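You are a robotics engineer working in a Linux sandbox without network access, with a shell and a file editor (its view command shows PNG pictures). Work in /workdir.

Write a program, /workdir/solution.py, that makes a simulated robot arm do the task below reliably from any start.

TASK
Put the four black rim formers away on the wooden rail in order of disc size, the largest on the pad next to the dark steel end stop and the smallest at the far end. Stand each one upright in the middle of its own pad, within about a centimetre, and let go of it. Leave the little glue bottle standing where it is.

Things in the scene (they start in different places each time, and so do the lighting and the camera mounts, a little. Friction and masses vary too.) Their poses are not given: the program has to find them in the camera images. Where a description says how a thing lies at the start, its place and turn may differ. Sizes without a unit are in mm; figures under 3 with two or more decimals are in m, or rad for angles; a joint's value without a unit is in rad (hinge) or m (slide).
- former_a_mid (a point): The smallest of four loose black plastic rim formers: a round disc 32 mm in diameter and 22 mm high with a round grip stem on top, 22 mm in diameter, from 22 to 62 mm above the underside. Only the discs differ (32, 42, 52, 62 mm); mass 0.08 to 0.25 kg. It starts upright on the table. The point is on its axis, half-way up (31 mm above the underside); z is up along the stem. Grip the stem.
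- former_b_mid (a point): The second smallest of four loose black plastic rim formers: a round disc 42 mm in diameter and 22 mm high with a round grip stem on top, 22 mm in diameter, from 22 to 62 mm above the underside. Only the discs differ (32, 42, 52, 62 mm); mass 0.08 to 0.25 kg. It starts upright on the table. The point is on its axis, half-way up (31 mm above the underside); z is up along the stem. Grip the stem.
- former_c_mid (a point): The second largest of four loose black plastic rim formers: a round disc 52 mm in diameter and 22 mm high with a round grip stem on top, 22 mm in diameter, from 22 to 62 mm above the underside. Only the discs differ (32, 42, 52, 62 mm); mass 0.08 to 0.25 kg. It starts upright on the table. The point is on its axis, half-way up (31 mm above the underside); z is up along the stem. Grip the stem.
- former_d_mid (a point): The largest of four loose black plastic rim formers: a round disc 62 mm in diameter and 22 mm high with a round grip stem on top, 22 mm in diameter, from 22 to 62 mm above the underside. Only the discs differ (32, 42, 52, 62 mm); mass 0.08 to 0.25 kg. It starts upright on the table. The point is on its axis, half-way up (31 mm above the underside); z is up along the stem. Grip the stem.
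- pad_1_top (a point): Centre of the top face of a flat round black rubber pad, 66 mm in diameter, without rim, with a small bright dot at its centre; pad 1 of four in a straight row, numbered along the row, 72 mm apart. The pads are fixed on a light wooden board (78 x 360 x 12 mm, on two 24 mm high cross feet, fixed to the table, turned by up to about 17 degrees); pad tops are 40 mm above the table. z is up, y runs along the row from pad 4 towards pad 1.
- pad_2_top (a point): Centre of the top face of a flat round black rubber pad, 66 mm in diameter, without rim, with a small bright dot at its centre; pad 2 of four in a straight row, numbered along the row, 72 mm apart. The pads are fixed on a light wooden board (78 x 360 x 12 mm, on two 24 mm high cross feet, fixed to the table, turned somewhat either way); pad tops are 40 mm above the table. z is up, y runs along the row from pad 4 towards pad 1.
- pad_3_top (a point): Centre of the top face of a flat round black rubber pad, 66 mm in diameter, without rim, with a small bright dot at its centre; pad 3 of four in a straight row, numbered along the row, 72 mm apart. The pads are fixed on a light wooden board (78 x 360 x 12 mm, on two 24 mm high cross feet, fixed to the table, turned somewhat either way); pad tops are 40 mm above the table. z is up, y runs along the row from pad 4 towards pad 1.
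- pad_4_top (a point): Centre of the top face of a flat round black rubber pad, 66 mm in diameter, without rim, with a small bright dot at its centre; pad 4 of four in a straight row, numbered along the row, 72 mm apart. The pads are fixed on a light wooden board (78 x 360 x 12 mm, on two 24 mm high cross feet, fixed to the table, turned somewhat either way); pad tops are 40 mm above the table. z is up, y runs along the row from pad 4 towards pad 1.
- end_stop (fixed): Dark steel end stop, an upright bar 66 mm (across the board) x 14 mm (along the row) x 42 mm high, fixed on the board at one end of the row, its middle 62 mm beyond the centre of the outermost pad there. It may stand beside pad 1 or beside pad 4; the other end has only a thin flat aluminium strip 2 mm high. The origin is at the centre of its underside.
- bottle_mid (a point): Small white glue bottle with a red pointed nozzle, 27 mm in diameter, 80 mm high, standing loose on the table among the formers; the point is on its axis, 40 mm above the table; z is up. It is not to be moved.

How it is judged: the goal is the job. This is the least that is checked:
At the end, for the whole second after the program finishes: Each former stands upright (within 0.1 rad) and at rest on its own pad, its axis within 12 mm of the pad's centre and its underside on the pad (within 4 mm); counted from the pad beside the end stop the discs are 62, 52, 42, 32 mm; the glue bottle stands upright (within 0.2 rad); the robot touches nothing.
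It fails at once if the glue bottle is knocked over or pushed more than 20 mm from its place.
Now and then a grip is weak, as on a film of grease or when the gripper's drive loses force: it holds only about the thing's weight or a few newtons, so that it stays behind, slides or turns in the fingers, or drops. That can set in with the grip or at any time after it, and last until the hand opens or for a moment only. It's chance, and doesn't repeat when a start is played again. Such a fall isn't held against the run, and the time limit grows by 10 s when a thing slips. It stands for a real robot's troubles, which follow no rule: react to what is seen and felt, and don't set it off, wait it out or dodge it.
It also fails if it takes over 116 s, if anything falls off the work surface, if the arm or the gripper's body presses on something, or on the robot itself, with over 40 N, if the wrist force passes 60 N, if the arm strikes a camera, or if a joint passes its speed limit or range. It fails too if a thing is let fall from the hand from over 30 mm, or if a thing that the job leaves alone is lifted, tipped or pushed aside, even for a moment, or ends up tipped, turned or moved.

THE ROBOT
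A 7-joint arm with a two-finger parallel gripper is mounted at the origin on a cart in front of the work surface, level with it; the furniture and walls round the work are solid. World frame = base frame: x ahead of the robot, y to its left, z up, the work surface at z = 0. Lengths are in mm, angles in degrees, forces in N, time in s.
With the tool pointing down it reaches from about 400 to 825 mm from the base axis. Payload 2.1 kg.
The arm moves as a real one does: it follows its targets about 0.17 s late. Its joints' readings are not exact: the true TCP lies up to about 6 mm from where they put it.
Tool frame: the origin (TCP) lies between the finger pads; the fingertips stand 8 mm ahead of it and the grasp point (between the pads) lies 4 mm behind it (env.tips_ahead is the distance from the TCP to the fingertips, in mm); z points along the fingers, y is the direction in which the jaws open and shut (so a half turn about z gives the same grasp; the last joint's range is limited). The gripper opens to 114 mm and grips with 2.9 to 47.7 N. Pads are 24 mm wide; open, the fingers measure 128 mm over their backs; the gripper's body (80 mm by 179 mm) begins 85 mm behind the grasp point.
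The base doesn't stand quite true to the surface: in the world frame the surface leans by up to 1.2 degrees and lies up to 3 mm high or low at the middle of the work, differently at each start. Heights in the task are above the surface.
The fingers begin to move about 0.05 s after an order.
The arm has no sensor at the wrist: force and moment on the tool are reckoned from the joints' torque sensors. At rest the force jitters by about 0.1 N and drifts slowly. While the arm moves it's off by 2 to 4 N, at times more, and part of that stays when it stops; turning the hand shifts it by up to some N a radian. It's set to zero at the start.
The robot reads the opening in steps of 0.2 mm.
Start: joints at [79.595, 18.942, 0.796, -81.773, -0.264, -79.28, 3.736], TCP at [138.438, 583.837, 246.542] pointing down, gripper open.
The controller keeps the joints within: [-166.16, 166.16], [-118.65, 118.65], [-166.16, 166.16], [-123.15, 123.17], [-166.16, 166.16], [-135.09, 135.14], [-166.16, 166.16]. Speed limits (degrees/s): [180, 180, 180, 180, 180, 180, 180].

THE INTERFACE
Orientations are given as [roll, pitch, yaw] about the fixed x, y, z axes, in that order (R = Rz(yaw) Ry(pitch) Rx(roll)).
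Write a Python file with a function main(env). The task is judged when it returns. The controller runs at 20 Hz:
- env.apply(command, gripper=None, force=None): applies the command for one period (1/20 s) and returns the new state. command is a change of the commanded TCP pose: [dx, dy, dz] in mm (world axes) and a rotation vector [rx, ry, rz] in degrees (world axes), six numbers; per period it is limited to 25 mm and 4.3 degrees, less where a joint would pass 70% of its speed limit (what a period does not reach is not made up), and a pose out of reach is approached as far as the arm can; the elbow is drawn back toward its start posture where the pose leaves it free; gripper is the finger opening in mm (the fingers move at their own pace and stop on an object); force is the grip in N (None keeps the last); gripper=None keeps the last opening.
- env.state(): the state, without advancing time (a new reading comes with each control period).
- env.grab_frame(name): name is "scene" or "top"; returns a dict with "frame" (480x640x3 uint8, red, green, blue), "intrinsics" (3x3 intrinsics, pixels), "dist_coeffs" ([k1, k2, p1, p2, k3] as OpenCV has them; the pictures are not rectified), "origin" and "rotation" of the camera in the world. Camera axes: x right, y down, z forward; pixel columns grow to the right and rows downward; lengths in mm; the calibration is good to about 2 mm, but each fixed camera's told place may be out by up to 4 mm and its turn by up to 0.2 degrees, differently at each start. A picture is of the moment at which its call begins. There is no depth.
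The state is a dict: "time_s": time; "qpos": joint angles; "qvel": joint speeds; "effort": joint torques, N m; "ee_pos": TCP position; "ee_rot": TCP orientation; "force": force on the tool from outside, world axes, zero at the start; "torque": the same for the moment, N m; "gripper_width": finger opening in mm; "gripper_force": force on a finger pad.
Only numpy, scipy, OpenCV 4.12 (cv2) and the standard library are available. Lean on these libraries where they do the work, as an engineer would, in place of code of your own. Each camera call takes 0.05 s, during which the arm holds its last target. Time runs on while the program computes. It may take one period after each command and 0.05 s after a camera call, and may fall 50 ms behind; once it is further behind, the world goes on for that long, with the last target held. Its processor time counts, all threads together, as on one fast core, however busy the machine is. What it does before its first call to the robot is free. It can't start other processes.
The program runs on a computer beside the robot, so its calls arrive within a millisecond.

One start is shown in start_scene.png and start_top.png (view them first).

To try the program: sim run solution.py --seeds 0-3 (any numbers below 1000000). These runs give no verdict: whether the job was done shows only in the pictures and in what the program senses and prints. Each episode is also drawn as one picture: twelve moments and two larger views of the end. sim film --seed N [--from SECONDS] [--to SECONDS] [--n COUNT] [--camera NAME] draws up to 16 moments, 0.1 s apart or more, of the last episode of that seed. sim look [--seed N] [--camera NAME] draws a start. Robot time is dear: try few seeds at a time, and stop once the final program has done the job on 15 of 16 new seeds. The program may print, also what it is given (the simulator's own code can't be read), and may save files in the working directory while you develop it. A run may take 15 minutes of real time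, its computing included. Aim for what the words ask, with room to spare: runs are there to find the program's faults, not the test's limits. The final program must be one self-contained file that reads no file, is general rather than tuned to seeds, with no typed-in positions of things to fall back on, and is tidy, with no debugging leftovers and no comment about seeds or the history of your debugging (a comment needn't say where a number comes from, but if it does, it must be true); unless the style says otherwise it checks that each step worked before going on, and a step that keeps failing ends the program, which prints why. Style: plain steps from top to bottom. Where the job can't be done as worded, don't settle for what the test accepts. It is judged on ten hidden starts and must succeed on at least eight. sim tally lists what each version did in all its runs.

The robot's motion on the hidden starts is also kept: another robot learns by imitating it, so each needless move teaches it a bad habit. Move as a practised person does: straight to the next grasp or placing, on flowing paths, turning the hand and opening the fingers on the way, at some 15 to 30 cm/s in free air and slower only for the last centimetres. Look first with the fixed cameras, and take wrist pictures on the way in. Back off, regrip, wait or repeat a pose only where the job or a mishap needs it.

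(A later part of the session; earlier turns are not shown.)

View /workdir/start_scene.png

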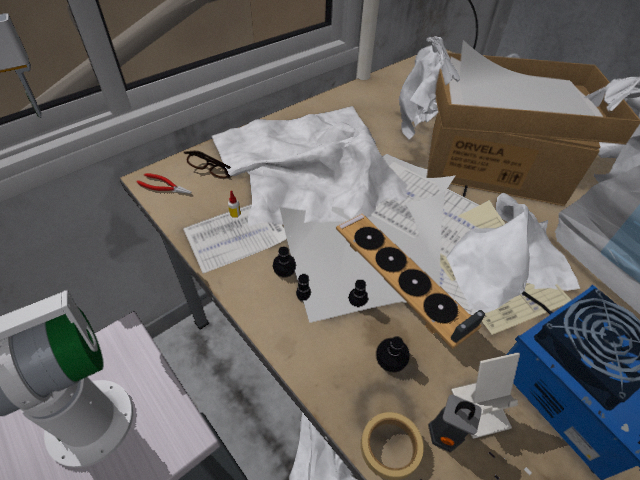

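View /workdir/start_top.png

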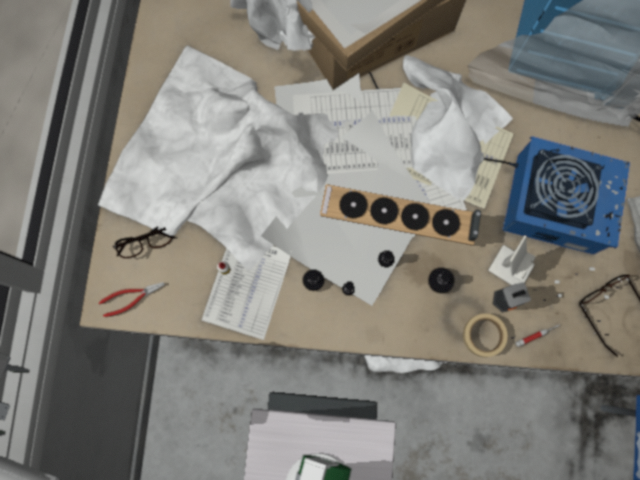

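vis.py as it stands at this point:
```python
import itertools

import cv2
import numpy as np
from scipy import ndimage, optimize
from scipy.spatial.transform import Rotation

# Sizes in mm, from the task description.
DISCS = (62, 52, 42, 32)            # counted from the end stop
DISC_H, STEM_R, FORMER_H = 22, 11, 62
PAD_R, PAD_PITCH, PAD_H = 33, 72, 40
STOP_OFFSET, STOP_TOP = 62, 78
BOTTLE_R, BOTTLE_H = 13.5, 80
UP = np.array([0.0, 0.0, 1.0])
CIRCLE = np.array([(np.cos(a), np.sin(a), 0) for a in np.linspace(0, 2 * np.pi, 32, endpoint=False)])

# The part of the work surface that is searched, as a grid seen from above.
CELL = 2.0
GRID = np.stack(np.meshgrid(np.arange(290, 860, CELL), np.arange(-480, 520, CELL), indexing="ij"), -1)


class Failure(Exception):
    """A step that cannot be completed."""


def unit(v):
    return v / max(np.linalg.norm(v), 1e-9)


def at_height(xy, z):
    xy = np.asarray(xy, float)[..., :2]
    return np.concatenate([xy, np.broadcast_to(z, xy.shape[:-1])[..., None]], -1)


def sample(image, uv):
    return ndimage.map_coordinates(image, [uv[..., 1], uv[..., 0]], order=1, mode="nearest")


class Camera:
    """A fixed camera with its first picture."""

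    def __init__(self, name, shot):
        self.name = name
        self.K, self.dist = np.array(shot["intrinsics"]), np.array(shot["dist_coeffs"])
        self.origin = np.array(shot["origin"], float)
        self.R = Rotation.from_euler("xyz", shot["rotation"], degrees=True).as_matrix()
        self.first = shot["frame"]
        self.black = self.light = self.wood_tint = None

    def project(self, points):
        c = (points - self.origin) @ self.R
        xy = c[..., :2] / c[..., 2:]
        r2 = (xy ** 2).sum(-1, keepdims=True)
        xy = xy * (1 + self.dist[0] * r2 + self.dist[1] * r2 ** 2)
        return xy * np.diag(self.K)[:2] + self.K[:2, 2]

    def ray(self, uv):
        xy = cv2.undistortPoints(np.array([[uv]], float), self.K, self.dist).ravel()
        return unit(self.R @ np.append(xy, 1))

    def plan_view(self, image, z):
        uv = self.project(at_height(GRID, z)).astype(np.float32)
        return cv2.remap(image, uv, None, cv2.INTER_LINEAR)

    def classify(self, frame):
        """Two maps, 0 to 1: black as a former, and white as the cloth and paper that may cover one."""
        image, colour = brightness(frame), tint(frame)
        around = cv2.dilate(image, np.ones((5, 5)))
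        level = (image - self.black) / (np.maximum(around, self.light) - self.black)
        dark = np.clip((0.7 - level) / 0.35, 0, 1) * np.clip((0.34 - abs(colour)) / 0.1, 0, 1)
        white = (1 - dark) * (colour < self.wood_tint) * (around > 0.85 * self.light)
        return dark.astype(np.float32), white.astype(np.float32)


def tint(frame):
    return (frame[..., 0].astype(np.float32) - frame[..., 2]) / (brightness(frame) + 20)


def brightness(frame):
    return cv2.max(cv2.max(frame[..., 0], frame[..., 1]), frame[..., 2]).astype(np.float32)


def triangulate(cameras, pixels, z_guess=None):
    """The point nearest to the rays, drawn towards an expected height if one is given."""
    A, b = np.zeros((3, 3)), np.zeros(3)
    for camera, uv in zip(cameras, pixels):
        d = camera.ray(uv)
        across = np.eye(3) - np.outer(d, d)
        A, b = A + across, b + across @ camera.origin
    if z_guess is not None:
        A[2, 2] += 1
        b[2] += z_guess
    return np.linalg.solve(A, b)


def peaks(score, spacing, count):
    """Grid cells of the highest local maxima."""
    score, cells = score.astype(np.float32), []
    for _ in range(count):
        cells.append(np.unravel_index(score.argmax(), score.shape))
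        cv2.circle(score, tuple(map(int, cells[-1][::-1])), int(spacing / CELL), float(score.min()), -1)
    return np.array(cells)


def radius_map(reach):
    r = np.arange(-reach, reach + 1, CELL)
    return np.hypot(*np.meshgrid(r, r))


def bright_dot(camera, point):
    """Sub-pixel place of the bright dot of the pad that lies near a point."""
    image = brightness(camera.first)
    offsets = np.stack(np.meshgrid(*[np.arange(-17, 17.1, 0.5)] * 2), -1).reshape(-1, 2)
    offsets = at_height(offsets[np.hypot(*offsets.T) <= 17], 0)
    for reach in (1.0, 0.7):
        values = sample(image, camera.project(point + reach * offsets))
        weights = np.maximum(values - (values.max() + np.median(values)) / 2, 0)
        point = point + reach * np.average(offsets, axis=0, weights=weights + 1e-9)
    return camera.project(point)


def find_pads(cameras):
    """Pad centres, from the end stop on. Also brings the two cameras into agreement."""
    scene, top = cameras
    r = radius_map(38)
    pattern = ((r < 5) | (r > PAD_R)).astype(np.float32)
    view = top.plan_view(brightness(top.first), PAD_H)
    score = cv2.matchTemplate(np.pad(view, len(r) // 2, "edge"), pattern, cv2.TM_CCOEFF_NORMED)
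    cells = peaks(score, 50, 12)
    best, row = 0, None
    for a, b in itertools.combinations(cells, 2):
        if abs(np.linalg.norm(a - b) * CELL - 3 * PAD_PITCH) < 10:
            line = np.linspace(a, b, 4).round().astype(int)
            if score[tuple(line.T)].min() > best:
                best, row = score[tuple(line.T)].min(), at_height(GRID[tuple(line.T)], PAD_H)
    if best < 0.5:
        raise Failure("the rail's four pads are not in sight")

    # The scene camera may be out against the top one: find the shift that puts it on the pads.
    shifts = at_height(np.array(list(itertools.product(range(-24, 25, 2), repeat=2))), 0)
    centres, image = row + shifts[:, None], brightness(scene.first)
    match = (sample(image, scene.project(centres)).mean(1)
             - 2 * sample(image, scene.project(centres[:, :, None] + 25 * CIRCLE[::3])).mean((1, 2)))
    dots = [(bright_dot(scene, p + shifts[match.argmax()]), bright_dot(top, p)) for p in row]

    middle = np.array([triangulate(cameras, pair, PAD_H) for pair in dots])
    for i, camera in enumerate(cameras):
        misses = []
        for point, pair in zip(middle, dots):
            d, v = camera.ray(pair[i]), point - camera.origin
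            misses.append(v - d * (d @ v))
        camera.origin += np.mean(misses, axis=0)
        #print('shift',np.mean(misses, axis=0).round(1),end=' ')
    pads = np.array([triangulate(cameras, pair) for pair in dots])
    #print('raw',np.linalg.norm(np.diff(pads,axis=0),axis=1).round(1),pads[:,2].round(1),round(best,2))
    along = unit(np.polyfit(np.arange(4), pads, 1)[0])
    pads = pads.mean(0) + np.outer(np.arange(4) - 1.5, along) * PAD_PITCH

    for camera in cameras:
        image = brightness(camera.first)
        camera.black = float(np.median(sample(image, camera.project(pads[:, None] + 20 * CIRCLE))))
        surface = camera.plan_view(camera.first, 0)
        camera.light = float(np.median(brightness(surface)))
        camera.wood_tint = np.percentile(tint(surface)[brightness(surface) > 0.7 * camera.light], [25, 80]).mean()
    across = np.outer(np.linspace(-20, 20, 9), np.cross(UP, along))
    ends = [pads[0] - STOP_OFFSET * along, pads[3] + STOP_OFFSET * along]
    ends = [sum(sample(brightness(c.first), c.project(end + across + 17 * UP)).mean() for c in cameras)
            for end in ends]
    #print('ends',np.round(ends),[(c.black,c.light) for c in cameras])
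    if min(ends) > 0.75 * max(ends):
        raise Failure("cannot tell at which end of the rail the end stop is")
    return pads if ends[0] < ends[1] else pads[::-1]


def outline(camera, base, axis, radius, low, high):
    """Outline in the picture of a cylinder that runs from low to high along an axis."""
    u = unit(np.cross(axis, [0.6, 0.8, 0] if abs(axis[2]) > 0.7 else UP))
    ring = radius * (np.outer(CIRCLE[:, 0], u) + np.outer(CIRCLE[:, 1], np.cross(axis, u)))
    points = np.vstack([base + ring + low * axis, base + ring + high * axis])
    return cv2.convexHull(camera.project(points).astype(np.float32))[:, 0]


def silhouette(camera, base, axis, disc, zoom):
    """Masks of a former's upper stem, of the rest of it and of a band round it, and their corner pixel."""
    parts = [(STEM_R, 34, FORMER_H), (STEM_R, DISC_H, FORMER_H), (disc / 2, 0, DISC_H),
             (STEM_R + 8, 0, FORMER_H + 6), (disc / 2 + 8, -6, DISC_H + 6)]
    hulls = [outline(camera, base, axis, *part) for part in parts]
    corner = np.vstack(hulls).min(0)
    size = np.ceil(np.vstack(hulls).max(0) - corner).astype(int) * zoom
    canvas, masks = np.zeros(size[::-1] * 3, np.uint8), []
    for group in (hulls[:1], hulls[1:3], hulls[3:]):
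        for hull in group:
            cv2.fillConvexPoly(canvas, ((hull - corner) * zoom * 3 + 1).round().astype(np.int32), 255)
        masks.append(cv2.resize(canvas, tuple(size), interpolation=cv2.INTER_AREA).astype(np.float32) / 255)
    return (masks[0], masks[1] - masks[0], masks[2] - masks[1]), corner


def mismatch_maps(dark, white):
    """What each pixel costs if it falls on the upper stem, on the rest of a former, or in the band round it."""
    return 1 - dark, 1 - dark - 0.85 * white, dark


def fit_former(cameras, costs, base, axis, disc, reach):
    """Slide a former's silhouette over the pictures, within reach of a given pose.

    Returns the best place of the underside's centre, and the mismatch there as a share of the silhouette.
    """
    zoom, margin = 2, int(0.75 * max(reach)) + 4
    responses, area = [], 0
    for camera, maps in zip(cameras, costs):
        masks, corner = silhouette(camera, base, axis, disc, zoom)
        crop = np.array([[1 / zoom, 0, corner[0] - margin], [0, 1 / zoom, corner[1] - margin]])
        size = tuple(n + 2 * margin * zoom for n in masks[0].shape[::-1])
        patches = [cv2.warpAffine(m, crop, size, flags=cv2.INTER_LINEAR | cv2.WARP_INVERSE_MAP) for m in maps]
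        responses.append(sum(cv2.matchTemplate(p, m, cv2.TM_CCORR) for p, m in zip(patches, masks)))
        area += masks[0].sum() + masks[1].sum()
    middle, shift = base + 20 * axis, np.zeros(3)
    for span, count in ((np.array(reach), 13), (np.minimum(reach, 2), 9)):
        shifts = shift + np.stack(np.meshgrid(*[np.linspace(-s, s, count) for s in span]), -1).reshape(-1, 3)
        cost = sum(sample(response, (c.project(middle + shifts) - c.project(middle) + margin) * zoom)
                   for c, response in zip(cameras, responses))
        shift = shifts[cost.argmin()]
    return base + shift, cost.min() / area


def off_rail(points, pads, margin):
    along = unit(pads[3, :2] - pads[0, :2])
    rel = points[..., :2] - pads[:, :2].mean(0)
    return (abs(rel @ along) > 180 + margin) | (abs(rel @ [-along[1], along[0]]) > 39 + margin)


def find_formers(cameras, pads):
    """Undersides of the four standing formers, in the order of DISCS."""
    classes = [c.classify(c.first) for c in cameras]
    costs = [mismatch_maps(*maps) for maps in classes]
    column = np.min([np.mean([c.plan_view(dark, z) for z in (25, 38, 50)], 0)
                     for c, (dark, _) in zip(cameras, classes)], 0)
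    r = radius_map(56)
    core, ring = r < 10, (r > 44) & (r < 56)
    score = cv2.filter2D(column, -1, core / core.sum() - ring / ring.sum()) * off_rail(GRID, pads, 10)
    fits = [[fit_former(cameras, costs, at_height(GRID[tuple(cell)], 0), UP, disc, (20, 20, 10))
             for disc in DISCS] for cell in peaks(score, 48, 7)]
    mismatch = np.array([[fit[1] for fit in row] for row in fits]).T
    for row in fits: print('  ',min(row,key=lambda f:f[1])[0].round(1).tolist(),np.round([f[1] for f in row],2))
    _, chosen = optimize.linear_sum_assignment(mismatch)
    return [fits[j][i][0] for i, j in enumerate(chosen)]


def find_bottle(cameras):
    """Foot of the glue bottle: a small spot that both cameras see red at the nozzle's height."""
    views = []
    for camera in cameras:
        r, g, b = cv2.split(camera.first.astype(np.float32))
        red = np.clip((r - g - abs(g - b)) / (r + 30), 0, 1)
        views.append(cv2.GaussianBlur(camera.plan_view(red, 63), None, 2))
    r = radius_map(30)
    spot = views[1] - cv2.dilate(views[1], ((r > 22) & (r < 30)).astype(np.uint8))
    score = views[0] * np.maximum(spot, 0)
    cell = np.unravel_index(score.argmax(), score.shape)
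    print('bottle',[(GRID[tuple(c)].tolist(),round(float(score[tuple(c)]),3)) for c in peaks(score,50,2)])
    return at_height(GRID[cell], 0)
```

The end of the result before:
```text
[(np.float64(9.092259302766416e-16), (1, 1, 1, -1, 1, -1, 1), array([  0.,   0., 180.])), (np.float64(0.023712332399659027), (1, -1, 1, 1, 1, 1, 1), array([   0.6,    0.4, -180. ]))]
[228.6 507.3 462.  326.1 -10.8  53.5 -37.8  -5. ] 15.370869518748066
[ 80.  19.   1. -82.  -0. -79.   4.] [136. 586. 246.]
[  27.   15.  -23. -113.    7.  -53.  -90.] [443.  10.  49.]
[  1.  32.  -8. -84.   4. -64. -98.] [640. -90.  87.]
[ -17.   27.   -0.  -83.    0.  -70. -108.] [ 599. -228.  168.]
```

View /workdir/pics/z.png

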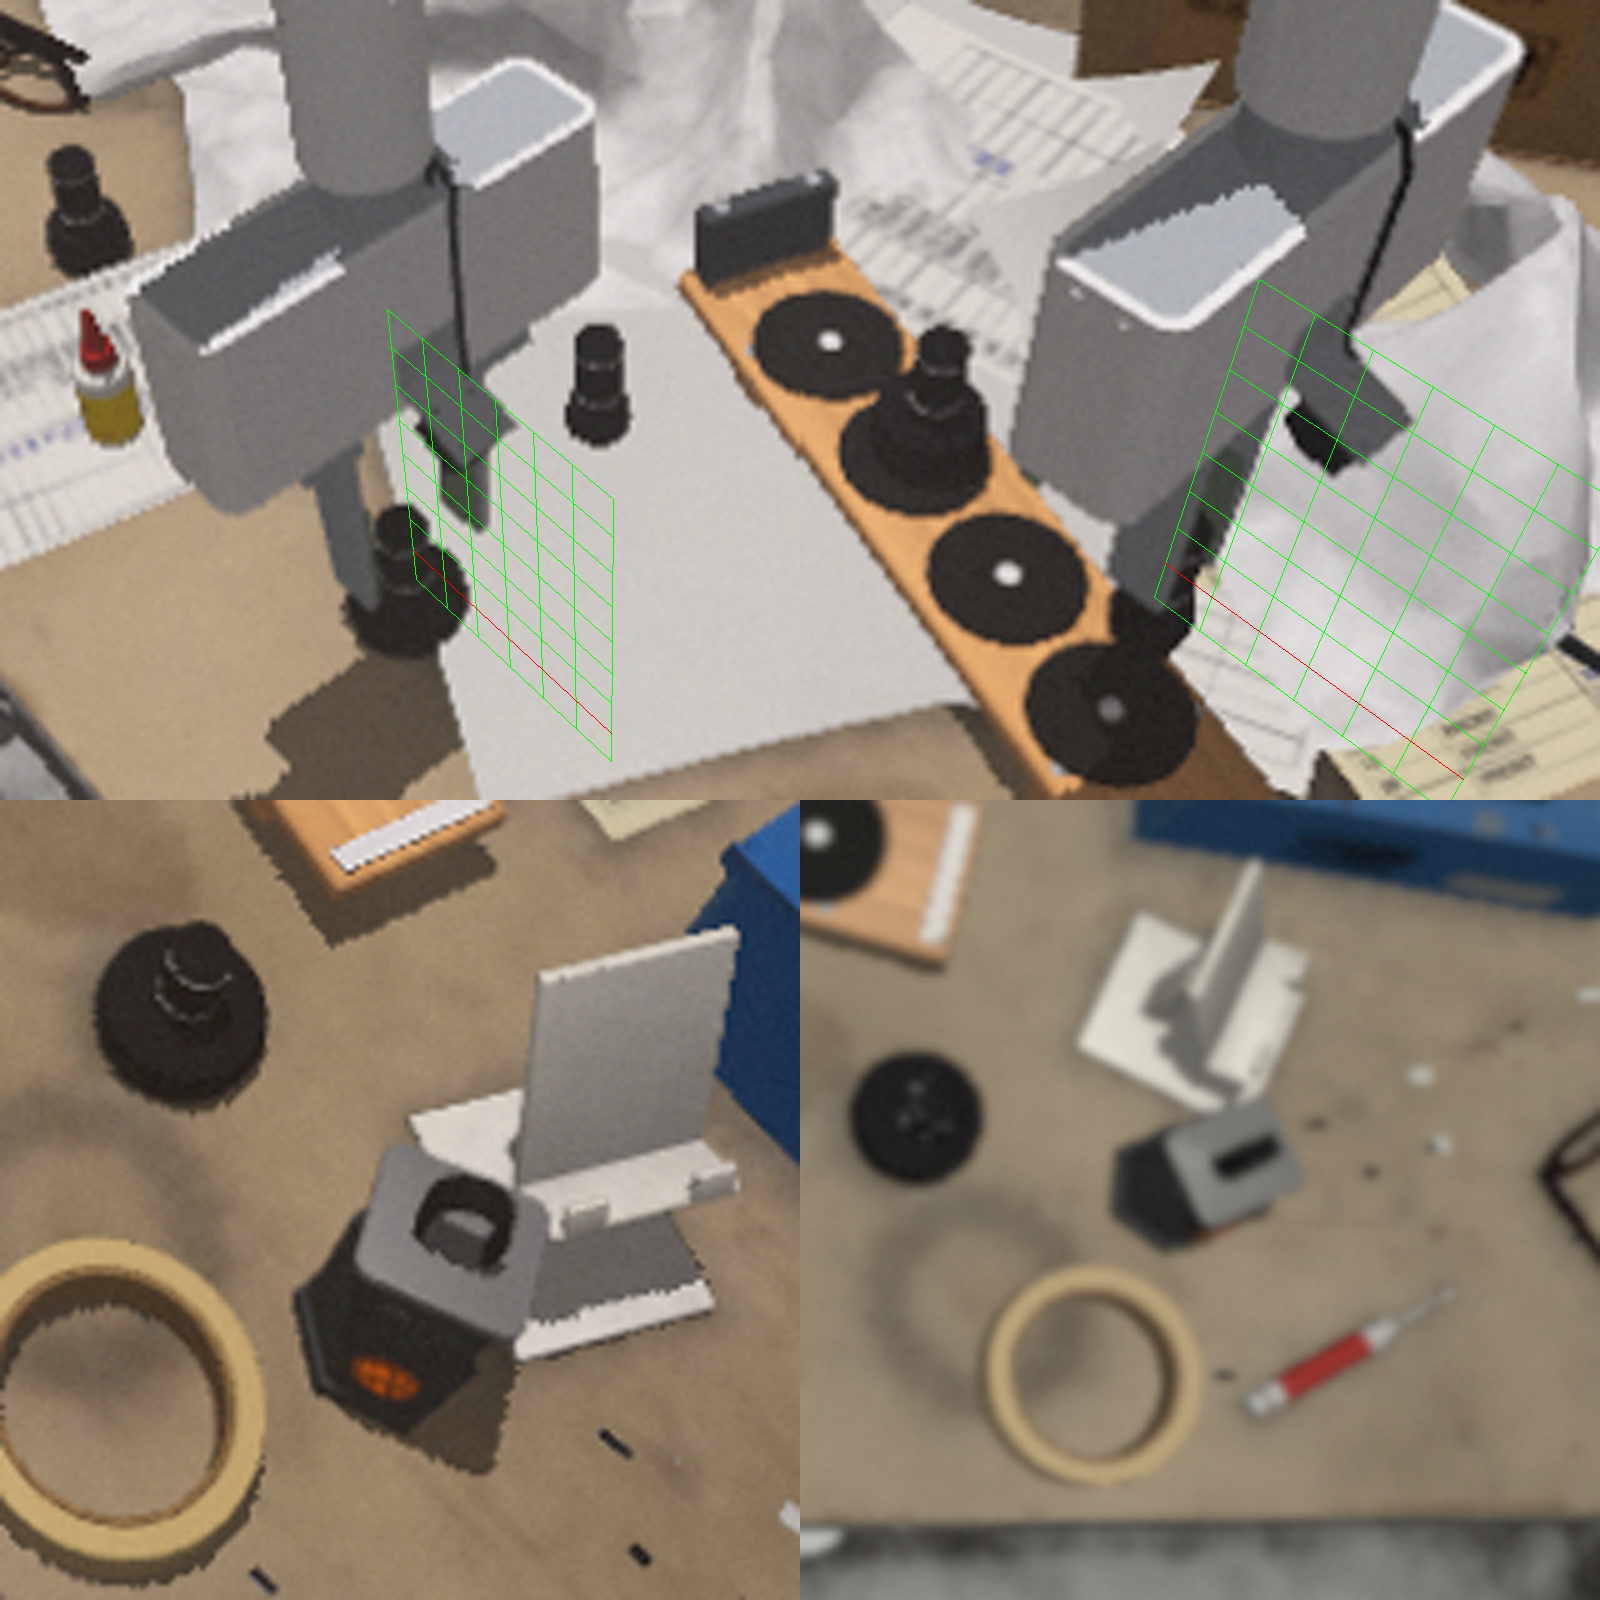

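```bash
cd /workdir; cat > solution.py <<'E'
"""Put four rim formers away on the rail's pads, the largest next to the end stop.

Lengths are in mm, forces in N, times in s. The steps are in main() at the end.
"""
import itertools
from dataclasses import dataclass, field

import cv2
import numpy as np
from scipy import ndimage, optimize
from scipy.spatial.transform import Rotation

# The things, as the task describes them.
DISCS = (62, 52, 42, 32)            # diameters, counted from the end stop
DISC_H, STEM_R, FORMER_H = 22, 11, 62
PAD_R, PAD_PITCH, PAD_H = 33, 72, 40
STOP_OFFSET, STOP_TOP = 62, 78
BOTTLE_R, BOTTLE_H = 13.5, 80

# The hand and its motion.
PERIOD = 0.05
SPEED, CREEP, ACCELERATION = 270, 30, 900
TURN_RATE = 70                      # degrees per second
TIPS_AHEAD, PADS_BEHIND = 8, 4      # fingertips and grasp point, from the TCP
OPENING, GRIP_FORCE = 52, 16
GRIP_AT = 47                        # grasp point above a former's underside
TOUCH_FORCE, BUMP_FORCE = 5, 14
CLEARANCE = 26                      # over whatever the hand or its load passes
ATTEMPTS = 5                        # per former
HAND_DOWN = Rotation.from_euler("xyz", [180, 0, 90], degrees=True)      # jaws along x

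UP = np.array([0.0, 0.0, 1.0])
CIRCLE = np.array([(np.cos(a), np.sin(a), 0) for a in np.linspace(0, 2 * np.pi, 32, endpoint=False)])

# The part of the work surface that is searched, as a grid seen from above.
CELL = 2.0
GRID = np.stack(np.meshgrid(np.arange(290, 860, CELL), np.arange(-480, 520, CELL), indexing="ij"), -1)


class Failure(Exception):
    """The job cannot go on."""


class Mishap(Exception):
    """A step went wrong in a way that a new look and a new try may mend."""


@dataclass(eq=False)
class Former:
    disc: int
    base: np.ndarray                # centre of the underside
    axis: np.ndarray = field(default_factory=UP.copy)
    placed: bool = False
    attempts: int = 0

    @property
    def upright(self):
        return self.axis[2] > 0.9


def unit(v):
    return v / max(np.linalg.norm(v), 1e-9)


def at_height(xy, z):
    xy = np.asarray(xy, float)[..., :2]
    return np.concatenate([xy, np.broadcast_to(z, xy.shape[:-1])[..., None]], -1)


def apart(a, b):
    """Distance seen from above."""
    return np.linalg.norm(a[..., :2] - b[..., :2], axis=-1)


def turn(axis, degrees):
    return Rotation.from_rotvec(degrees * unit(axis), degrees=True)


# ---------------------------------------------------------------- pictures

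def sample(image, uv):
    return ndimage.map_coordinates(image, [uv[..., 1], uv[..., 0]], order=1, mode="nearest")


def brightness(frame):
    return cv2.max(cv2.max(frame[..., 0], frame[..., 1]), frame[..., 2]).astype(np.float32)


def tint(frame):
    return (frame[..., 0].astype(np.float32) - frame[..., 2]) / (brightness(frame) + 20)


class Camera:
    """A fixed camera with its first picture."""

    def __init__(self, env, name):
        shot = env.grab_frame(name)
        self.env, self.name, self.first = env, name, shot["frame"]
        self.K, self.dist = np.array(shot["intrinsics"]), np.array(shot["dist_coeffs"])
        self.origin = np.array(shot["origin"], float)
        self.R = Rotation.from_euler("xyz", shot["rotation"], degrees=True).as_matrix()
        self.black = self.light = self.wood_tint = None     # set by learn_colours
        self.clutter = None                                 # black pixels that are not formers

    def grab(self):
        return self.env.grab_frame(self.name)["frame"]

    def project(self, points):
        c = (points - self.origin) @ self.R
        xy = c[..., :2] / c[..., 2:]
        r2 = (xy ** 2).sum(-1, keepdims=True)
        xy = xy * (1 + self.dist[0] * r2 + self.dist[1] * r2 ** 2)
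        return xy * np.diag(self.K)[:2] + self.K[:2, 2]

    def ray(self, uv):
        xy = cv2.undistortPoints(np.array([[uv]], float), self.K, self.dist).ravel()
        return unit(self.R @ np.append(xy, 1))

    def plan_view(self, image, z):
        return cv2.remap(image, self.project(at_height(GRID, z)).astype(np.float32), None, cv2.INTER_LINEAR)

    def hull(self, points):
        return cv2.convexHull(self.project(points).astype(np.float32))[:, 0]

    def mask(self, solids):
        """1 on the pixels that convex solids, each given by its corners, cover."""
        image = np.zeros(self.first.shape[:2], np.float32)
        for points in solids:
            cv2.fillConvexPoly(image, self.hull(points).round().astype(np.int32), 1)
        return image

    def learn_colours(self, pads):
        surface = self.plan_view(self.first, 0)
        self.black = float(np.median(sample(brightness(self.first), self.project(pads[:, None] + 20 * CIRCLE))))
        self.light = float(np.median(brightness(surface)))
        self.wood_tint = np.percentile(tint(surface)[brightness(surface) > 0.7 * self.light], [25, 80]).mean()

    def classify(self, frame):
        """Two maps, 0 to 1: black as a former, and white as the cloth and paper that may cover one."""
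        image, colour = brightness(frame), tint(frame)
        around = cv2.dilate(image, np.ones((5, 5)))
        level = (image - self.black) / (np.maximum(around, self.light) - self.black)
        dark = np.clip((0.7 - level) / 0.35, 0, 1) * np.clip((0.34 - abs(colour)) / 0.1, 0, 1)
        return dark, (1 - dark) * ((colour < self.wood_tint) & (around > 0.85 * self.light))


def cylinder(base, axis, radius, low, high):
    u = unit(np.cross(axis, [0.6, 0.8, 0] if abs(axis[2]) > 0.7 else UP))
    ring = radius * (np.outer(CIRCLE[:, 0], u) + np.outer(CIRCLE[:, 1], np.cross(axis, u)))
    return np.vstack([base + ring + low * axis, base + ring + high * axis])


def former_solids(former, margin=0):
    return [cylinder(former.base, former.axis, STEM_R + margin, DISC_H, FORMER_H + margin),
            cylinder(former.base, former.axis, former.disc / 2 + margin, -margin, DISC_H + margin)]


def silhouette(camera, former, zoom):
    """Masks of a former's upper stem, of the rest of it and of a band round it, and their corner pixel."""
    groups = [[cylinder(former.base, former.axis, STEM_R, 34, FORMER_H)],
              former_solids(former), former_solids(former, 7)]
    groups = [[camera.hull(points) for points in group] for group in groups]
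    corner = np.vstack(groups[2]).min(0)
    size = np.ceil(np.vstack(groups[2]).max(0) - corner).astype(int) * zoom
    canvas, masks = np.zeros(size[::-1] * 3, np.uint8), []
    for group in groups:
        for hull in group:
            cv2.fillConvexPoly(canvas, ((hull - corner) * zoom * 3 + 1).round().astype(np.int32), 255)
        masks.append(cv2.resize(canvas, tuple(size), interpolation=cv2.INTER_AREA).astype(np.float32) / 255)
    return (masks[0], masks[1] - masks[0], masks[2] - masks[1]), corner


def fit_former(views, guess, reach, stiffness=(0, 0, 0)):
    """Slide a former's silhouette over the pictures, within reach of a guess along x, y and z.

    A view is a camera and three maps: the cost of each pixel if it falls on the upper stem, on the
    rest of the former, or in the band round it. Stiffness is the cost per square mm of leaving the
    guess. Returns the best fitting former, and its cost per pixel of silhouette.
    """
    zoom, margin = 2, int(0.75 * max(reach)) + 4
    responses, area = [], 0
    for camera, maps in views:
        masks, corner = silhouette(camera, guess, zoom)
        crop = np.array([[1 / zoom, 0, corner[0] - margin], [0, 1 / zoom, corner[1] - margin]])
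        size = tuple(n + 2 * margin * zoom for n in masks[0].shape[::-1])
        patches = [cv2.warpAffine(m, crop, size, flags=cv2.INTER_LINEAR | cv2.WARP_INVERSE_MAP) for m in maps]
        responses.append(sum(cv2.matchTemplate(p, m, cv2.TM_CCORR) for p, m in zip(patches, masks)))
        area += masks[0].sum() + masks[1].sum()
    middle, shift = guess.base + 20 * guess.axis, np.zeros(3)
    for span, count in ((np.array(reach), 13), (np.array(reach) / 7, 9)):
        steps = [np.linspace(-s, s, count if s else 1) for s in span]
        shifts = shift + np.stack(np.meshgrid(*steps), -1).reshape(-1, 3)
        cost = sum(sample(response, (c.project(middle + shifts) - c.project(middle) + margin) * zoom)
                   for (c, _), response in zip(views, responses)) / area + shifts ** 2 @ stiffness
        shift = shifts[cost.argmin()]
    return Former(guess.disc, guess.base + shift, guess.axis), cost.min()


def triangulate(cameras, pixels, z_guess=None):
    """The point nearest to the rays, drawn towards an expected height if one is given."""
    A, b = np.zeros((3, 3)), np.zeros(3)
    for camera, uv in zip(cameras, pixels):
        d = camera.ray(uv)
        across = np.eye(3) - np.outer(d, d)
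        A, b = A + across, b + across @ camera.origin
    if z_guess is not None:
        A[2, 2] += 1
        b[2] += z_guess
    return np.linalg.solve(A, b)


def peaks(score, spacing, count):
    """Grid cells of the highest scores that lie a given distance apart."""
    score, cells = score.astype(np.float32), []
    for _ in range(count):
        cells.append(np.unravel_index(score.argmax(), score.shape))
        cv2.circle(score, tuple(map(int, cells[-1][::-1])), int(spacing / CELL), float(score.min()), -1)
    return cells


def radius_map(reach):
    r = np.arange(-reach, reach + 1, CELL)
    return np.hypot(*np.meshgrid(r, r))


# ---------------------------------------------------------------- the first look

def bright_dot(camera, point):
    """Sub-pixel place of the bright dot of the pad that lies near a point."""
    image = brightness(camera.first)
    offsets = np.stack(np.meshgrid(*[np.arange(-17, 17.1, 0.5)] * 2), -1).reshape(-1, 2)
    offsets = at_height(offsets[np.hypot(*offsets.T) <= 17], 0)
    for reach in (1.0, 0.7):
        values = sample(image, camera.project(point + reach * offsets))
        weights = np.maximum(values - (values.max() + np.median(values)) / 2, 0)
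        point = point + reach * np.average(offsets, axis=0, weights=weights + 1e-9)
    return camera.project(point)


def find_dots(scene, top):
    """Each pad's dot in both pictures, in order along the row."""
    r = radius_map(38)
    pattern = ((r < 5) | (r > PAD_R)).astype(np.float32)
    view = top.plan_view(brightness(top.first), PAD_H)
    score = cv2.matchTemplate(np.pad(view, len(r) // 2, "edge"), pattern, cv2.TM_CCOEFF_NORMED)
    rows = [tuple(np.linspace(a, b, 4).round().astype(int).T)
            for a, b in itertools.combinations(peaks(score, 50, 12), 2)
            if abs(apart(GRID[a], GRID[b]) - 3 * PAD_PITCH) < 10]
    row = max(rows, key=lambda cells: score[cells].min(), default=None)
    if row is None or score[row].min() < 0.5:
        raise Failure("the rail's four pads are not in sight")
    row = at_height(GRID[row], PAD_H)

    # The two cameras disagree a little: find the shift that puts the row on the pads in the scene picture.
    shifts = at_height(list(itertools.product(range(-24, 25, 2), repeat=2)), 0)
    centres, image = row + shifts[:, None], brightness(scene.first)
    match = (sample(image, scene.project(centres)).mean(1)
             - 2 * sample(image, scene.project(centres[:, :, None] + 25 * CIRCLE[::3])).mean((1, 2)))
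    return [(bright_dot(scene, p + shifts[match.argmax()]), bright_dot(top, p)) for p in row]


def align_cameras(cameras, dots):
    """Move each camera's told place so that their rays meet at the dots."""
    points = [triangulate(cameras, pair, PAD_H) for pair in dots]
    for i, camera in enumerate(cameras):
        rays = np.array([camera.ray(pair[i]) for pair in dots])
        lines = points - camera.origin
        camera.origin += (lines - rays * (rays * lines).sum(1, keepdims=True)).mean(0)


def find_pads(cameras, dots):
    """Centres of the pads' tops, counted from the end stop."""
    pads = np.array([triangulate(cameras, pair) for pair in dots])
    along = unit(np.polyfit(np.arange(4), pads, 1)[0])
    pads = pads.mean(0) + np.outer(np.arange(4) - 1.5, along) * PAD_PITCH
    bar = np.outer(np.linspace(-20, 20, 9), np.cross(UP, along)) + 17 * UP
    ends = [sum(sample(brightness(c.first), c.project(end + bar)).mean() for c in cameras)
            for end in (pads[0] - STOP_OFFSET * along, pads[3] + STOP_OFFSET * along)]
    if min(ends) > 0.75 * max(ends):
        raise Failure("cannot tell at which end of the rail the end stop is")
    return pads if ends[0] < ends[1] else pads[::-1]


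def on_rail(points, pads, margin=0):
    along = unit(pads[3, :2] - pads[0, :2])
    rel = points[..., :2] - pads[:, :2].mean(0)
    return (abs(rel @ along) < 180 + margin) & (abs(rel @ [-along[1], along[0]]) < 39 + margin)


def find_formers(cameras, pads):
    """The four standing formers. Also notes in each camera what else is black."""
    darks, whites = zip(*[c.classify(c.first) for c in cameras])
    views = [(c, (1 - dark, 1 - dark - 0.85 * white, dark)) for c, dark, white in zip(cameras, darks, whites)]
    column = np.min([np.mean([c.plan_view(dark, z) for z in (25, 38, 50)], 0) for c, dark in zip(cameras, darks)], 0)
    r = radius_map(56)
    core, ring = r < 10, (r > 44) & (r < 56)
    score = cv2.filter2D(column, -1, core / core.sum() - ring / ring.sum()) * ~on_rail(GRID, pads, 10)
    spots = [at_height(GRID[cell], 0) for cell in peaks(score, 48, 7) if score[cell] > 0.72]
    if len(spots) < len(DISCS):
        raise Failure(f"only {len(spots)} formers are in sight")
    fits = [[fit_former(views, Former(disc, spot), (20, 20, 10)) for spot in spots] for disc in DISCS]
    costs = np.array([[cost for _, cost in row] for row in fits])
    sizes, chosen = optimize.linear_sum_assignment(costs)
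    if costs[sizes, chosen].max() > 0.45:
        raise Failure("one of the formers cannot be recognised")
    formers = [fits[i][j][0] for i, j in zip(sizes, chosen)]
    for camera, dark in zip(cameras, darks):
        camera.clutter = dark * (1 - camera.mask([s for f in formers for s in former_solids(f, 4)]))
        camera.clutter = np.maximum(camera.clutter, dark * camera.mask([p + PAD_R * CIRCLE for p in pads]))
    return formers


def find_bottle(cameras):
    """Foot of the glue bottle: a small spot that both cameras see red at the nozzle's height."""
    views = []
    for camera in cameras:
        r, g, b = cv2.split(camera.first.astype(np.float32))
        red = np.clip((r - g - abs(g - b)) / (r + 30), 0, 1)
        views.append(cv2.GaussianBlur(camera.plan_view(red, 63), None, 2))
    r = radius_map(30)
    spot = views[1] - cv2.dilate(views[1], ((r > 22) & (r < 30)).astype(np.uint8))
    score = views[0] * np.maximum(spot, 0)
    if score.max() < 0.015:
        raise Failure("the glue bottle is not in sight")
    return at_height(GRID[peaks(score, 0, 1)[0]], 0)


class Bench:
    """What is known about the things on the work surface."""

    def __init__(self, env):
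        self.cameras = self.scene, self.top = Camera(env, "scene"), Camera(env, "top")
        dots = find_dots(self.scene, self.top)
        align_cameras(self.cameras, dots)
        self.pads = find_pads(self.cameras, dots)
        for camera in self.cameras:
            camera.learn_colours(self.pads)
        self.formers = find_formers(self.cameras, self.pads)
        self.bottle = find_bottle(self.cameras)

        # The surface is a slightly leaning plane under the pads (seen well) and the formers (seen less well).
        points = np.vstack([self.pads - PAD_H * UP, [f.base for f in self.formers]])
        weights = np.array([1.0] * 4 + [0.4] * 4)
        self.middle = points[:, :2].mean(0)
        rows = np.c_[points[:, :2] - self.middle, np.ones(8)] * weights[:, None]
        self.plane = np.linalg.lstsq(np.vstack([rows, 80 * np.eye(3)[:2]]),
                                     np.r_[points[:, 2] * weights, 0, 0], rcond=None)[0]

    def surface(self, point):
        """The point of the work surface under a point."""
        return at_height(point, self.plane @ np.append(point[:2] - self.middle, 1))

    def pad_of(self, former):
        return self.pads[DISCS.index(former.disc)]

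    def obstacles(self, but=None):
        """Upright cylinders round everything but one former, as rows of x, y, top and radius."""
        step = unit(self.pads[3] - self.pads[0]) * STOP_OFFSET
        rows = [[*pad, 45] for pad in (*self.pads, self.pads[3] + step)]
        rows.append([*(self.pads[0] - step + (STOP_TOP - PAD_H) * UP), 20])
        rows += [[*(self.pads[0] - step + np.cross(step, UP) * side + (STOP_TOP - PAD_H) * UP), 15]
                 for side in (-0.4, 0.4)]
        rows.append([*(self.bottle + (BOTTLE_H + 10) * UP), BOTTLE_R + 8])
        for f in self.formers:
            if f is not but and f.upright:
                rows += [[*(f.base + DISC_H * UP), f.disc / 2], [*(f.base + FORMER_H * UP), STEM_R]]
            elif f is not but:
                rows.append([*(f.base + 25 * f.axis + f.disc / 2 * UP), 42])
        return np.array(rows)


# ---------------------------------------------------------------- motion

def rounded(corners, radius=90):
    """Points about a millimetre apart on a line through corners that are rounded off."""
    points = [corners[0]]
    for i in range(1, len(corners) - 1):
        before, corner, after = corners[i - 1:i + 2]
        back = min(radius, np.linalg.norm(points[-1] - corner))
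        ahead = min(radius, np.linalg.norm(after - corner) * (0.5 if i == 1 and len(corners) > 3 else 1))
        t = np.linspace(0, 1, 30)[:, None]
        points.extend(corner + (1 - t) ** 2 * back * unit(before - corner) + t ** 2 * ahead * unit(after - corner))
    return np.array(points + [corners[-1]])


def arch(start, goal, obstacles, radius, hang, rise, drop):
    """The lowest smooth path that leaves straight up for `rise`, and arrives straight down for `drop`.

    What moves is a cylinder of the given radius that reaches `hang` below the TCP.
    """
    leave, arrive = start + rise * UP, goal + drop * UP
    lowest = max(arrive[2], leave[2] if rise else 0) + min(25, apart(start, goal) / 2)
    for height in np.arange(lowest, lowest + 150, 6):
        crest = [at_height(leave, height)] if height > leave[2] else []
        path = np.vstack([start, rounded([leave, *crest, at_height(arrive, height), arrive]), goal])
        along = np.r_[0, np.cumsum(np.linalg.norm(np.diff(path, axis=0), axis=1))]
        steps = np.linspace(0, along[-1], int(along[-1] / 2) + 3)
        path = np.stack([np.interp(steps, along, path[:, i]) for i in range(3)], 1)
        free = path[(apart(path, start) > 5) & (apart(path, goal) > 5)][:, None]
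        near = apart(free, obstacles) < radius + obstacles[:, 3] + 9
        if not (near & (free[..., 2] - hang < obstacles[:, 2] + CLEARANCE)).any():
            break
    return path


def line(start, goal):
    return np.linspace(start, goal, int(np.linalg.norm(goal - start) / 2) + 3)


def timed(path, degrees, start_speed, end_speed):
    """One TCP target per period along a path, and the share of the way at each."""
    lengths = np.maximum(np.linalg.norm(np.diff(path, axis=0), axis=1), 1e-6)
    tangents = np.diff(path, axis=0) / lengths[:, None]
    bend = np.linalg.norm(np.diff(tangents, axis=0), axis=1) / lengths[1:]
    speed = np.r_[start_speed, np.minimum(SPEED, np.sqrt(1.5 * ACCELERATION / (bend + 1e-6))), end_speed]
    for i in range(len(lengths)):
        speed[i + 1] = min(speed[i + 1], np.sqrt(speed[i] ** 2 + 2 * ACCELERATION * lengths[i]))
    for i in reversed(range(len(lengths))):
        speed[i] = min(speed[i], np.sqrt(speed[i + 1] ** 2 + 2 * ACCELERATION * lengths[i]))
    times = np.r_[0, np.cumsum(2 * lengths / (speed[:-1] + speed[1:]))]
    count = int(max(times[-1], 1.5 * degrees / TURN_RATE / 0.85) / PERIOD) + 1
    share = np.arange(1, count + 1) / count
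    return np.stack([np.interp(share * times[-1], times, path[:, i]) for i in range(3)], 1), share


class Arm:
    """The commanded pose, and the moves that are made by changing it."""

    def __init__(self, env):
        self.env, self.state = env, env.apply(np.zeros(6))
        self.forces = [self.state["force"]] * 12
        self.target, self.rotation = self.position, self.orientation
        self.opening = None

    @property
    def position(self):
        return np.array(self.state["ee_pos"])

    @property
    def orientation(self):
        return Rotation.from_euler("xyz", self.state["ee_rot"], degrees=True)

    @property
    def width(self):
        return self.state["gripper_width"]

    @property
    def push(self):
        """Force on the tool, above what it was a little earlier."""
        return self.forces[-1] - np.median(self.forces[-12:-3], axis=0)

    def step(self, target=None, rotation=None):
        move = np.zeros(3) if target is None else target - self.target
        move *= min(1, 24 / max(np.linalg.norm(move), 1e-9))
        rotation = self.rotation if rotation is None else rotation
        command = np.r_[move, (rotation * self.rotation.inv()).as_rotvec(degrees=True)]
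        self.state = self.env.apply(command, gripper=self.opening, force=GRIP_FORCE)
        self.target, self.rotation = self.target + move, rotation
        self.forces.append(self.state["force"])

    def wait_for(self, condition, seconds):
        for _ in range(round(seconds / PERIOD)):
            if condition():
                return True
            self.step()
        return condition()

    def poses(self, path, rotation, start_speed=0, end_speed=0):
        """The pose for each period along a path. The hand has finished turning before the path ends."""
        first = self.rotation
        swing = (rotation * first.inv()).as_rotvec()
        targets, share = timed(path, np.degrees(np.linalg.norm(swing)), start_speed, end_speed)
        share = np.minimum(share / 0.85, 1)
        return zip(targets, Rotation.from_rotvec(np.outer(share ** 2 * (3 - 2 * share), swing)) * first)

    def move(self, path, rotation):
        """Follow a path to its end; stop if the hand meets something."""
        for pose in self.poses(path, rotation):
            self.step(*pose)
            self.stop_at_bump()

    def stop_at_bump(self):
        if np.linalg.norm(self.push) > BUMP_FORCE:
            self.step(self.position + 2 * unit(self.push))
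            raise Mishap("the hand bumped into something")

    def solids(self):
        """Boxes round the fingers, the gripper's body and the wrist."""
        jaw = self.width / 2 + 12
        boxes = [((-16, 16), (-jaw, jaw), (-95, TIPS_AHEAD + 2)), ((-65, 45), (-95, 95), (-200, -80)),
                 ((-50, 50), (-50, 50), (-400, -200))]
        return [self.position + self.orientation.apply(list(itertools.product(*box))) for box in boxes]


# ---------------------------------------------------------------- later looks

def view_of(bench, arm, camera, former, frame):
    """A view in which to fit one former: the hand, the other formers and black clutter give no evidence."""
    dark, white = camera.classify(frame)
    seen = 1 - camera.mask(arm.solids())
    others = camera.mask([s for f in bench.formers if f is not former for s in former_solids(f, 3)])
    fresh = dark * seen * (1 - np.maximum(cv2.dilate(camera.clutter, np.ones((3, 3))), others))
    return camera, ((1 - dark) * seen - fresh, (1 - dark) * seen - fresh, 0 * fresh), white * seen


def look_in_hand(bench, arm, former):
    """The held former as the scene camera sees it just above the cloth and paper: its size and its place."""
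    camera, maps, _ = view_of(bench, arm, bench.scene, former, bench.scene.grab())
    sizes = [f.disc for f in bench.formers if not f.placed]
    # The jaws centre the stem along x and it may slide down; along y it stays where it was gripped.
    fits = [fit_former([(camera, maps)], Former(disc, former.base), (12, 3, 12), (1e-4, 1e-3, 4e-4))
            for disc in sizes]
    return fits


# ---------------------------------------------------------------- the steps

def next_former(bench, arm):
    """The first former of the shortest round through those that are left; fallen ones come last."""
    left = [f for f in bench.formers if not f.placed]
    left = ([f for f in left if on_rail(f.base, bench.pads, 10)] or [f for f in left if f.upright] or left)

    def length(order):
        stops = [arm.target] + [point for f in order for point in (f.base, bench.pad_of(f))]
        return sum(apart(a, b) for a, b in zip(stops, stops[1:]))

    return min(itertools.permutations(left), key=length)[0]


def reach_for(bench, arm, former, goal, rotation):
    """Bring the open hand down round a former's stem."""
    arm.opening = OPENING
    rise = np.clip(bench.pads[0, 2] + FORMER_H + TIPS_AHEAD - arm.target[2], 0, 30)
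    arm.move(arch(arm.target, goal, bench.obstacles(former), OPENING / 2 + 10, TIPS_AHEAD, rise, 30), rotation)


def grip(arm):
    """Close the fingers as the arm settles, and check that the stem is between them."""
    arm.wait_for(lambda: np.linalg.norm(arm.position - arm.target) < 8, 0.5)
    arm.opening, widths = 0, []
    while len(widths) < 20 and not (len(widths) > 3 and widths[-2] - widths[-1] < 0.5):
        arm.step()
        arm.stop_at_bump()
        widths.append(arm.width)
    if abs(arm.width - 2 * STEM_R) > 4:
        raise Mishap(f"the fingers closed to {arm.width:.0f} mm, not on the stem")


def set_down(arm, poses):
    """Follow poses, then creep down until the load rests on something."""
    creep = ((arm.target - CREEP * PERIOD * UP, None) for _ in range(round(32 / CREEP / PERIOD)))
    for pose in itertools.chain(poses, creep):
        last = arm.target
        arm.step(*pose)
        if arm.width < STEM_R * 1.4:
            raise Mishap("it slipped out of the fingers")
        if arm.push[2] > TOUCH_FORCE and last[2] - arm.target[2] > 2 * apart(last, arm.target):
            arm.step(at_height(arm.target, arm.position[2]))
            return
        arm.stop_at_bump()
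    raise Mishap("it found nothing to rest on")


def release(arm, opening=OPENING):
    arm.opening = opening
    if not arm.wait_for(lambda: arm.width > 2 * STEM_R + 7, 1):
        raise Failure("the fingers do not open")


def carry(bench, arm, former):
    """The poses from the grip to just above the pad, corrected on the way by a look at the held former."""
    start, held = arm.position, former.base - arm.position
    goal = bench.pad_of(former) - held + 6 * UP
    path = arch(arm.target, goal, bench.obstacles(former), former.disc / 2, -held[2], 12, 12)
    correction, applied = None, np.zeros(3)
    for target, rotation in arm.poses(path, HAND_DOWN, end_speed=CREEP):
        former.base = arm.position + held
        if correction is None and arm.position[2] > start[2] + 28:
            fits = look_in_hand(bench, arm, former)
            seen = [f for f, _ in fits if f.disc == former.disc][0]
            correction = former.base - seen.base
            print('hand', former.disc, [(f.disc, (f.base-former.base).round(1).tolist(), round(c,2)) for f, c in fits], 'h', round(path[:,2].max()+held[2]))
        if correction is not None:
            applied += 0.3 * (correction - applied)
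        yield target + applied, rotation


def put_away(bench, arm, former):
    reach_for(bench, arm, former, former.base + (GRIP_AT - PADS_BEHIND) * UP, HAND_DOWN)
    grip(arm)
    set_down(arm, carry(bench, arm, former))
    print('touch', round(arm.state['time_s'],1), (former.base - bench.pad_of(former)).round(1), arm.position[2]-bench.pad_of(former)[2]-43)
    release(arm)
    former.base, former.placed = bench.pad_of(former).copy(), True


def main(env):
    arm = Arm(env)
    bench = Bench(env)
    arm.step()
    arm.target, arm.rotation = arm.position, arm.orientation
    print(arm.state['time_s'], arm.target, [(f.base.round().tolist(), round(bench.surface(f.base)[2])) for f in bench.formers])
    while not all(f.placed for f in bench.formers):
        put_away(bench, arm, next_former(bench, arm))
    arm.move(line(arm.target, arm.target + 75 * UP), HAND_DOWN)
    arm.wait_for(lambda: False, 0.2)
    frame = bench.scene.grab()
    for f in bench.formers:
        g, c = fit_former([view_of(bench, arm, bench.scene, f, frame)[:2]], f, (14, 14, 0), (1e-4,1e-4,0))
        print('final', f.disc, (g.base - f.base).round(1), round(c, 2))
E
cat > wrap.py <<'E'
import sys
hook=open(sys.argv[2]).read() if len(sys.argv)>2 else ''
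open(sys.argv[1],'w').write(open('solution.py').read()+'\n'+hook+'''
import pickle,os
_main=main
class Rec:
    def __init__(s,e): s.e=e;s.log=[];s.pics=[]
    def apply(s,c,**k):
        r=s.e.apply(c,**k); s.log.append((np.array(c),k,r)); return r
    def state(s): return s.e.state()
    def grab_frame(s,n):
        st=s.e.state(); r=s.e.grab_frame(n); s.pics.append((n,st,r)); return r
def main(env):
    r=Rec(env)
    try: _main(r)
    finally:
        os.makedirs('rec',exist_ok=True); fn='rec/%03d.pkl'%len(os.listdir('rec')); print(fn)
        pickle.dump((r.log,r.pics),open(fn,'wb'))
''')
E
python3 wrap.py dev.py; sim run dev.py --seeds 0-3
```

```text
seed 0: stopped at 9.14 s: the program stopped with an error, or used up its computing time (9.14 s, 0.29 s of it while the program computed)
  peaks (forces smoothed over 0.04 s; joint_speed as a share of its limit): {'wrist_N': 10.6, 'joint_speed': 0.22}
  printed:
    Traceback (most recent call last):
      File "/workdir/dev.py", line 624, in main
        try: _main(r)
             ~~~~~^^^
      File "/workdir/dev.py", line 604, in main
        put_away(bench, arm, next_former(bench, arm))
        ~~~~~~~~^^^^^^^^^^^^^^^^^^^^^^^^^^^^^^^^^^^^^
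      File "/workdir/dev.py", line 591, in put_away
        set_down(arm, carry(bench, arm, former))
        ~~~~~~~~^^^^^^^^^^^^^^^^^^^^^^^^^^^^^^^^
      File "/workdir/dev.py", line 556, in set_down
        raise Mishap("it slipped out of the fingers")
    program.Mishap: it slipped out of the fingers
    0.4917 [135.68802428 585.7282243  246.29343725] [([473.0, -273.0, -7.0], -4), ([443.0, 10.0, 1.0], 1), ([461.0, 288.0, 6.0], 5), ([570.0, 32.0, 2.0], 2)]
    hand 42 [(62, [5.6, 3.2, 9.6], np.float64(-0.01)), (52, [4.4, 1.9, 7.1], np.float64(-0.16)), (42, [2.0, 1.7, 4.0], np.float64(-0.32)), (32, [2.4, 0.2, 0.0], np.float64(-0.38))] h 94
    touch 6.1 [-3.9 -1.6 26.6] 3.0083054907581968
    rec/000.pkl
seed 1: ran (25.57 s, 0.42 s of it while the program computed)
  peaks (forces smoothed over 0.04 s; joint_speed as a share of its limit): {'wrist_N': 10.7, 'joint_speed': 0.22}
  printed:
    0.6167 [135.89618845 585.93706689 243.94072625] [([456.0, -279.0, 0.0], 1), ([404.0, -161.0, 4.0], 2), ([445.0, 127.0, 1.0], 1), ([483.0, 346.0, 0.0], 1)]
    hand 32 [(62, [8.4, 2.6, 8.0], np.float64(-0.03)), (52, [8.0, 1.7, 5.6], np.float64(-0.13)), (42, [4.0, 0.9, 3.6], np.float64(-0.21)), (32, [0.4, -0.1, 1.6], np.float64(-0.31))] h 81
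    touch 6.2 [-2.7 -0.5 28.5] 1.277361430945831
    hand 62 [(62, [0.0, 0.0, 0.0], np.float64(0.0)), (52, [0.0, 0.0, 0.0], np.float64(-0.0)), (42, [0.0, 0.0, 0.0], np.float64(-0.0))] h 83
    touch 12.6 [-0.9 -6.8 29.3] -0.11813097277453721
    hand 42 [(52, [5.1, 2.3, 5.6], np.float64(-0.14)), (42, [2.7, 1.1, 2.0], np.float64(-0.31))] h 82
    touch 17.5 [-8.6 -3.2 25.7] 1.8428048624951217
    hand 52 [(52, [0.0, 0.0, 0.0], np.float64(0.0))] h 82
    touch 23.3 [-4.5 -6.1 28. ] 2.9015947304850087
    final 62 [ 1.8 -3.3  0. ] -0.13
    final 52 [ 2.3 -4.2  0. ] -0.26
    final 42 [ 1.3 -5.2  0. ] -0.24
    final 32 [ 1.3 -3.3  0. ] -0.3
    rec/002.pkl
seed 2: ran (22.62 s, 0.17 s of it while the program computed)
  peaks (forces smoothed over 0.04 s; joint_speed as a share of its limit): {'wrist_N': 9.74, 'joint_speed': 0.23}
  printed:
    0.375 [137.51983836 583.73105443 242.04924686] [([363.0, 215.0, 1.0], 0), ([507.0, -81.0, -5.0], -2), ([435.0, -127.0, -4.0], -3), ([480.0, 42.0, -2.0], -1)]
    hand 62 [(62, [1.6, 1.7, 2.4], np.float64(-0.45)), (52, [0.9, -0.2, -0.4], np.float64(-0.58)), (42, [0.9, -1.8, -4.0], np.float64(-0.58)), (32, [2.7, -2.9, -7.6], np.float64(-0.55))] h 156
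    touch 6.3 [-1.1 -1.7 36.3] 4.124445281099639
    hand 32 [(52, [6.0, 3.4, 12.0], np.float64(0.08)), (42, [4.4, 3.4, 8.3], np.float64(-0.05)), (32, [2.0, 2.2, 4.7], np.float64(-0.2))] h 81
    touch 11.2 [-7.3  0.6 26.1] 2.249470274807436
    hand 42 [(52, [-6.7, 1.1, 0.4], np.float64(-0.03)), (42, [-4.0, -0.2, -0.9], np.float64(-0.05))] h 82
    touch 16.0 [-4.1  1.5 30.3] 2.684406300331027
    hand 52 [(52, [4.4, 2.2, 4.0], np.float64(-0.21))] h 83
    touch 20.3 [-12.   -4.1  25.9] 1.2867901874115901
    final 62 [-0.5 -1.8  0. ] -0.13
    final 52 [-2.3 -3.7  0. ] -0.19
    final 42 [5.2 0.5 0. ] -0.27
    final 32 [-0.5 -1.8  0. ] -0.23
    rec/003.pkl
seed 3: ran (21.97 s, 0.22 s of it while the program computed)
  peaks (forces smoothed over 0.04 s; joint_speed as a share of its limit): {'wrist_N': 11.9, 'joint_speed': 0.23}
  printed:
    0.4167 [136.56155063 585.44416565 246.21378783] [([383.0, 223.0, -9.0], -5), ([521.0, -95.0, -3.0], -2), ([564.0, 229.0, 0.0], -2), ([566.0, -205.0, -1.0], -1)]
    hand 62 [(62, [1.6, 1.7, 4.0], np.float64(-0.41)), (52, [1.3, 0.1, -0.9], np.float64(-0.49)), (42, [0.4, -1.3, -4.0], np.float64(-0.49)), (32, [3.6, -3.2, -7.6], np.float64(-0.46))] h 84
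    touch 6.1 [-7.7  1.2 21.7] -4.417613635502079
    hand 32 [(52, [-13.7, -3.4, -8.4], np.float64(-0.14)), (42, [-13.7, -3.4, -10.9], np.float64(-0.15)), (32, [-13.7, -0.8, -10.7], np.float64(-0.14))] h 83
    touch 11.0 [13.  -8.2 37.4] 3.294469278829723
    hand 42 [(52, [4.4, 2.0, 6.0], np.float64(-0.13)), (42, [1.6, 1.7, 2.9], np.float64(-0.3))] h 137
    touch 15.6 [ 1.1 -0.7 31.7] 1.7514813522388977
    hand 52 [(52, [3.1, 2.6, 4.0], np.float64(-0.1))] h 84
    touch 19.7 [-9.6 -7.7 21.5] 1.038660108812465
    final 62 [ 0.5 -1.   0. ] -0.22
    final 52 [ 0.5 -4.2  0. ] -0.22
    final 42 [ 0.8 -2.8  0. ] -0.26
    final 32 [15.5 -2.7  0. ] -0.41
    rec/001.pkl
seed 0 drawn, picture: /workdir/pics/film_17_0.png
seed 1 drawn, picture: /workdir/pics/film_17_1.png
seed 2 drawn, picture: /workdir/pics/film_17_2.png
seed 3 drawn, picture: /workdir/pics/film_17_3.png
4 run
```

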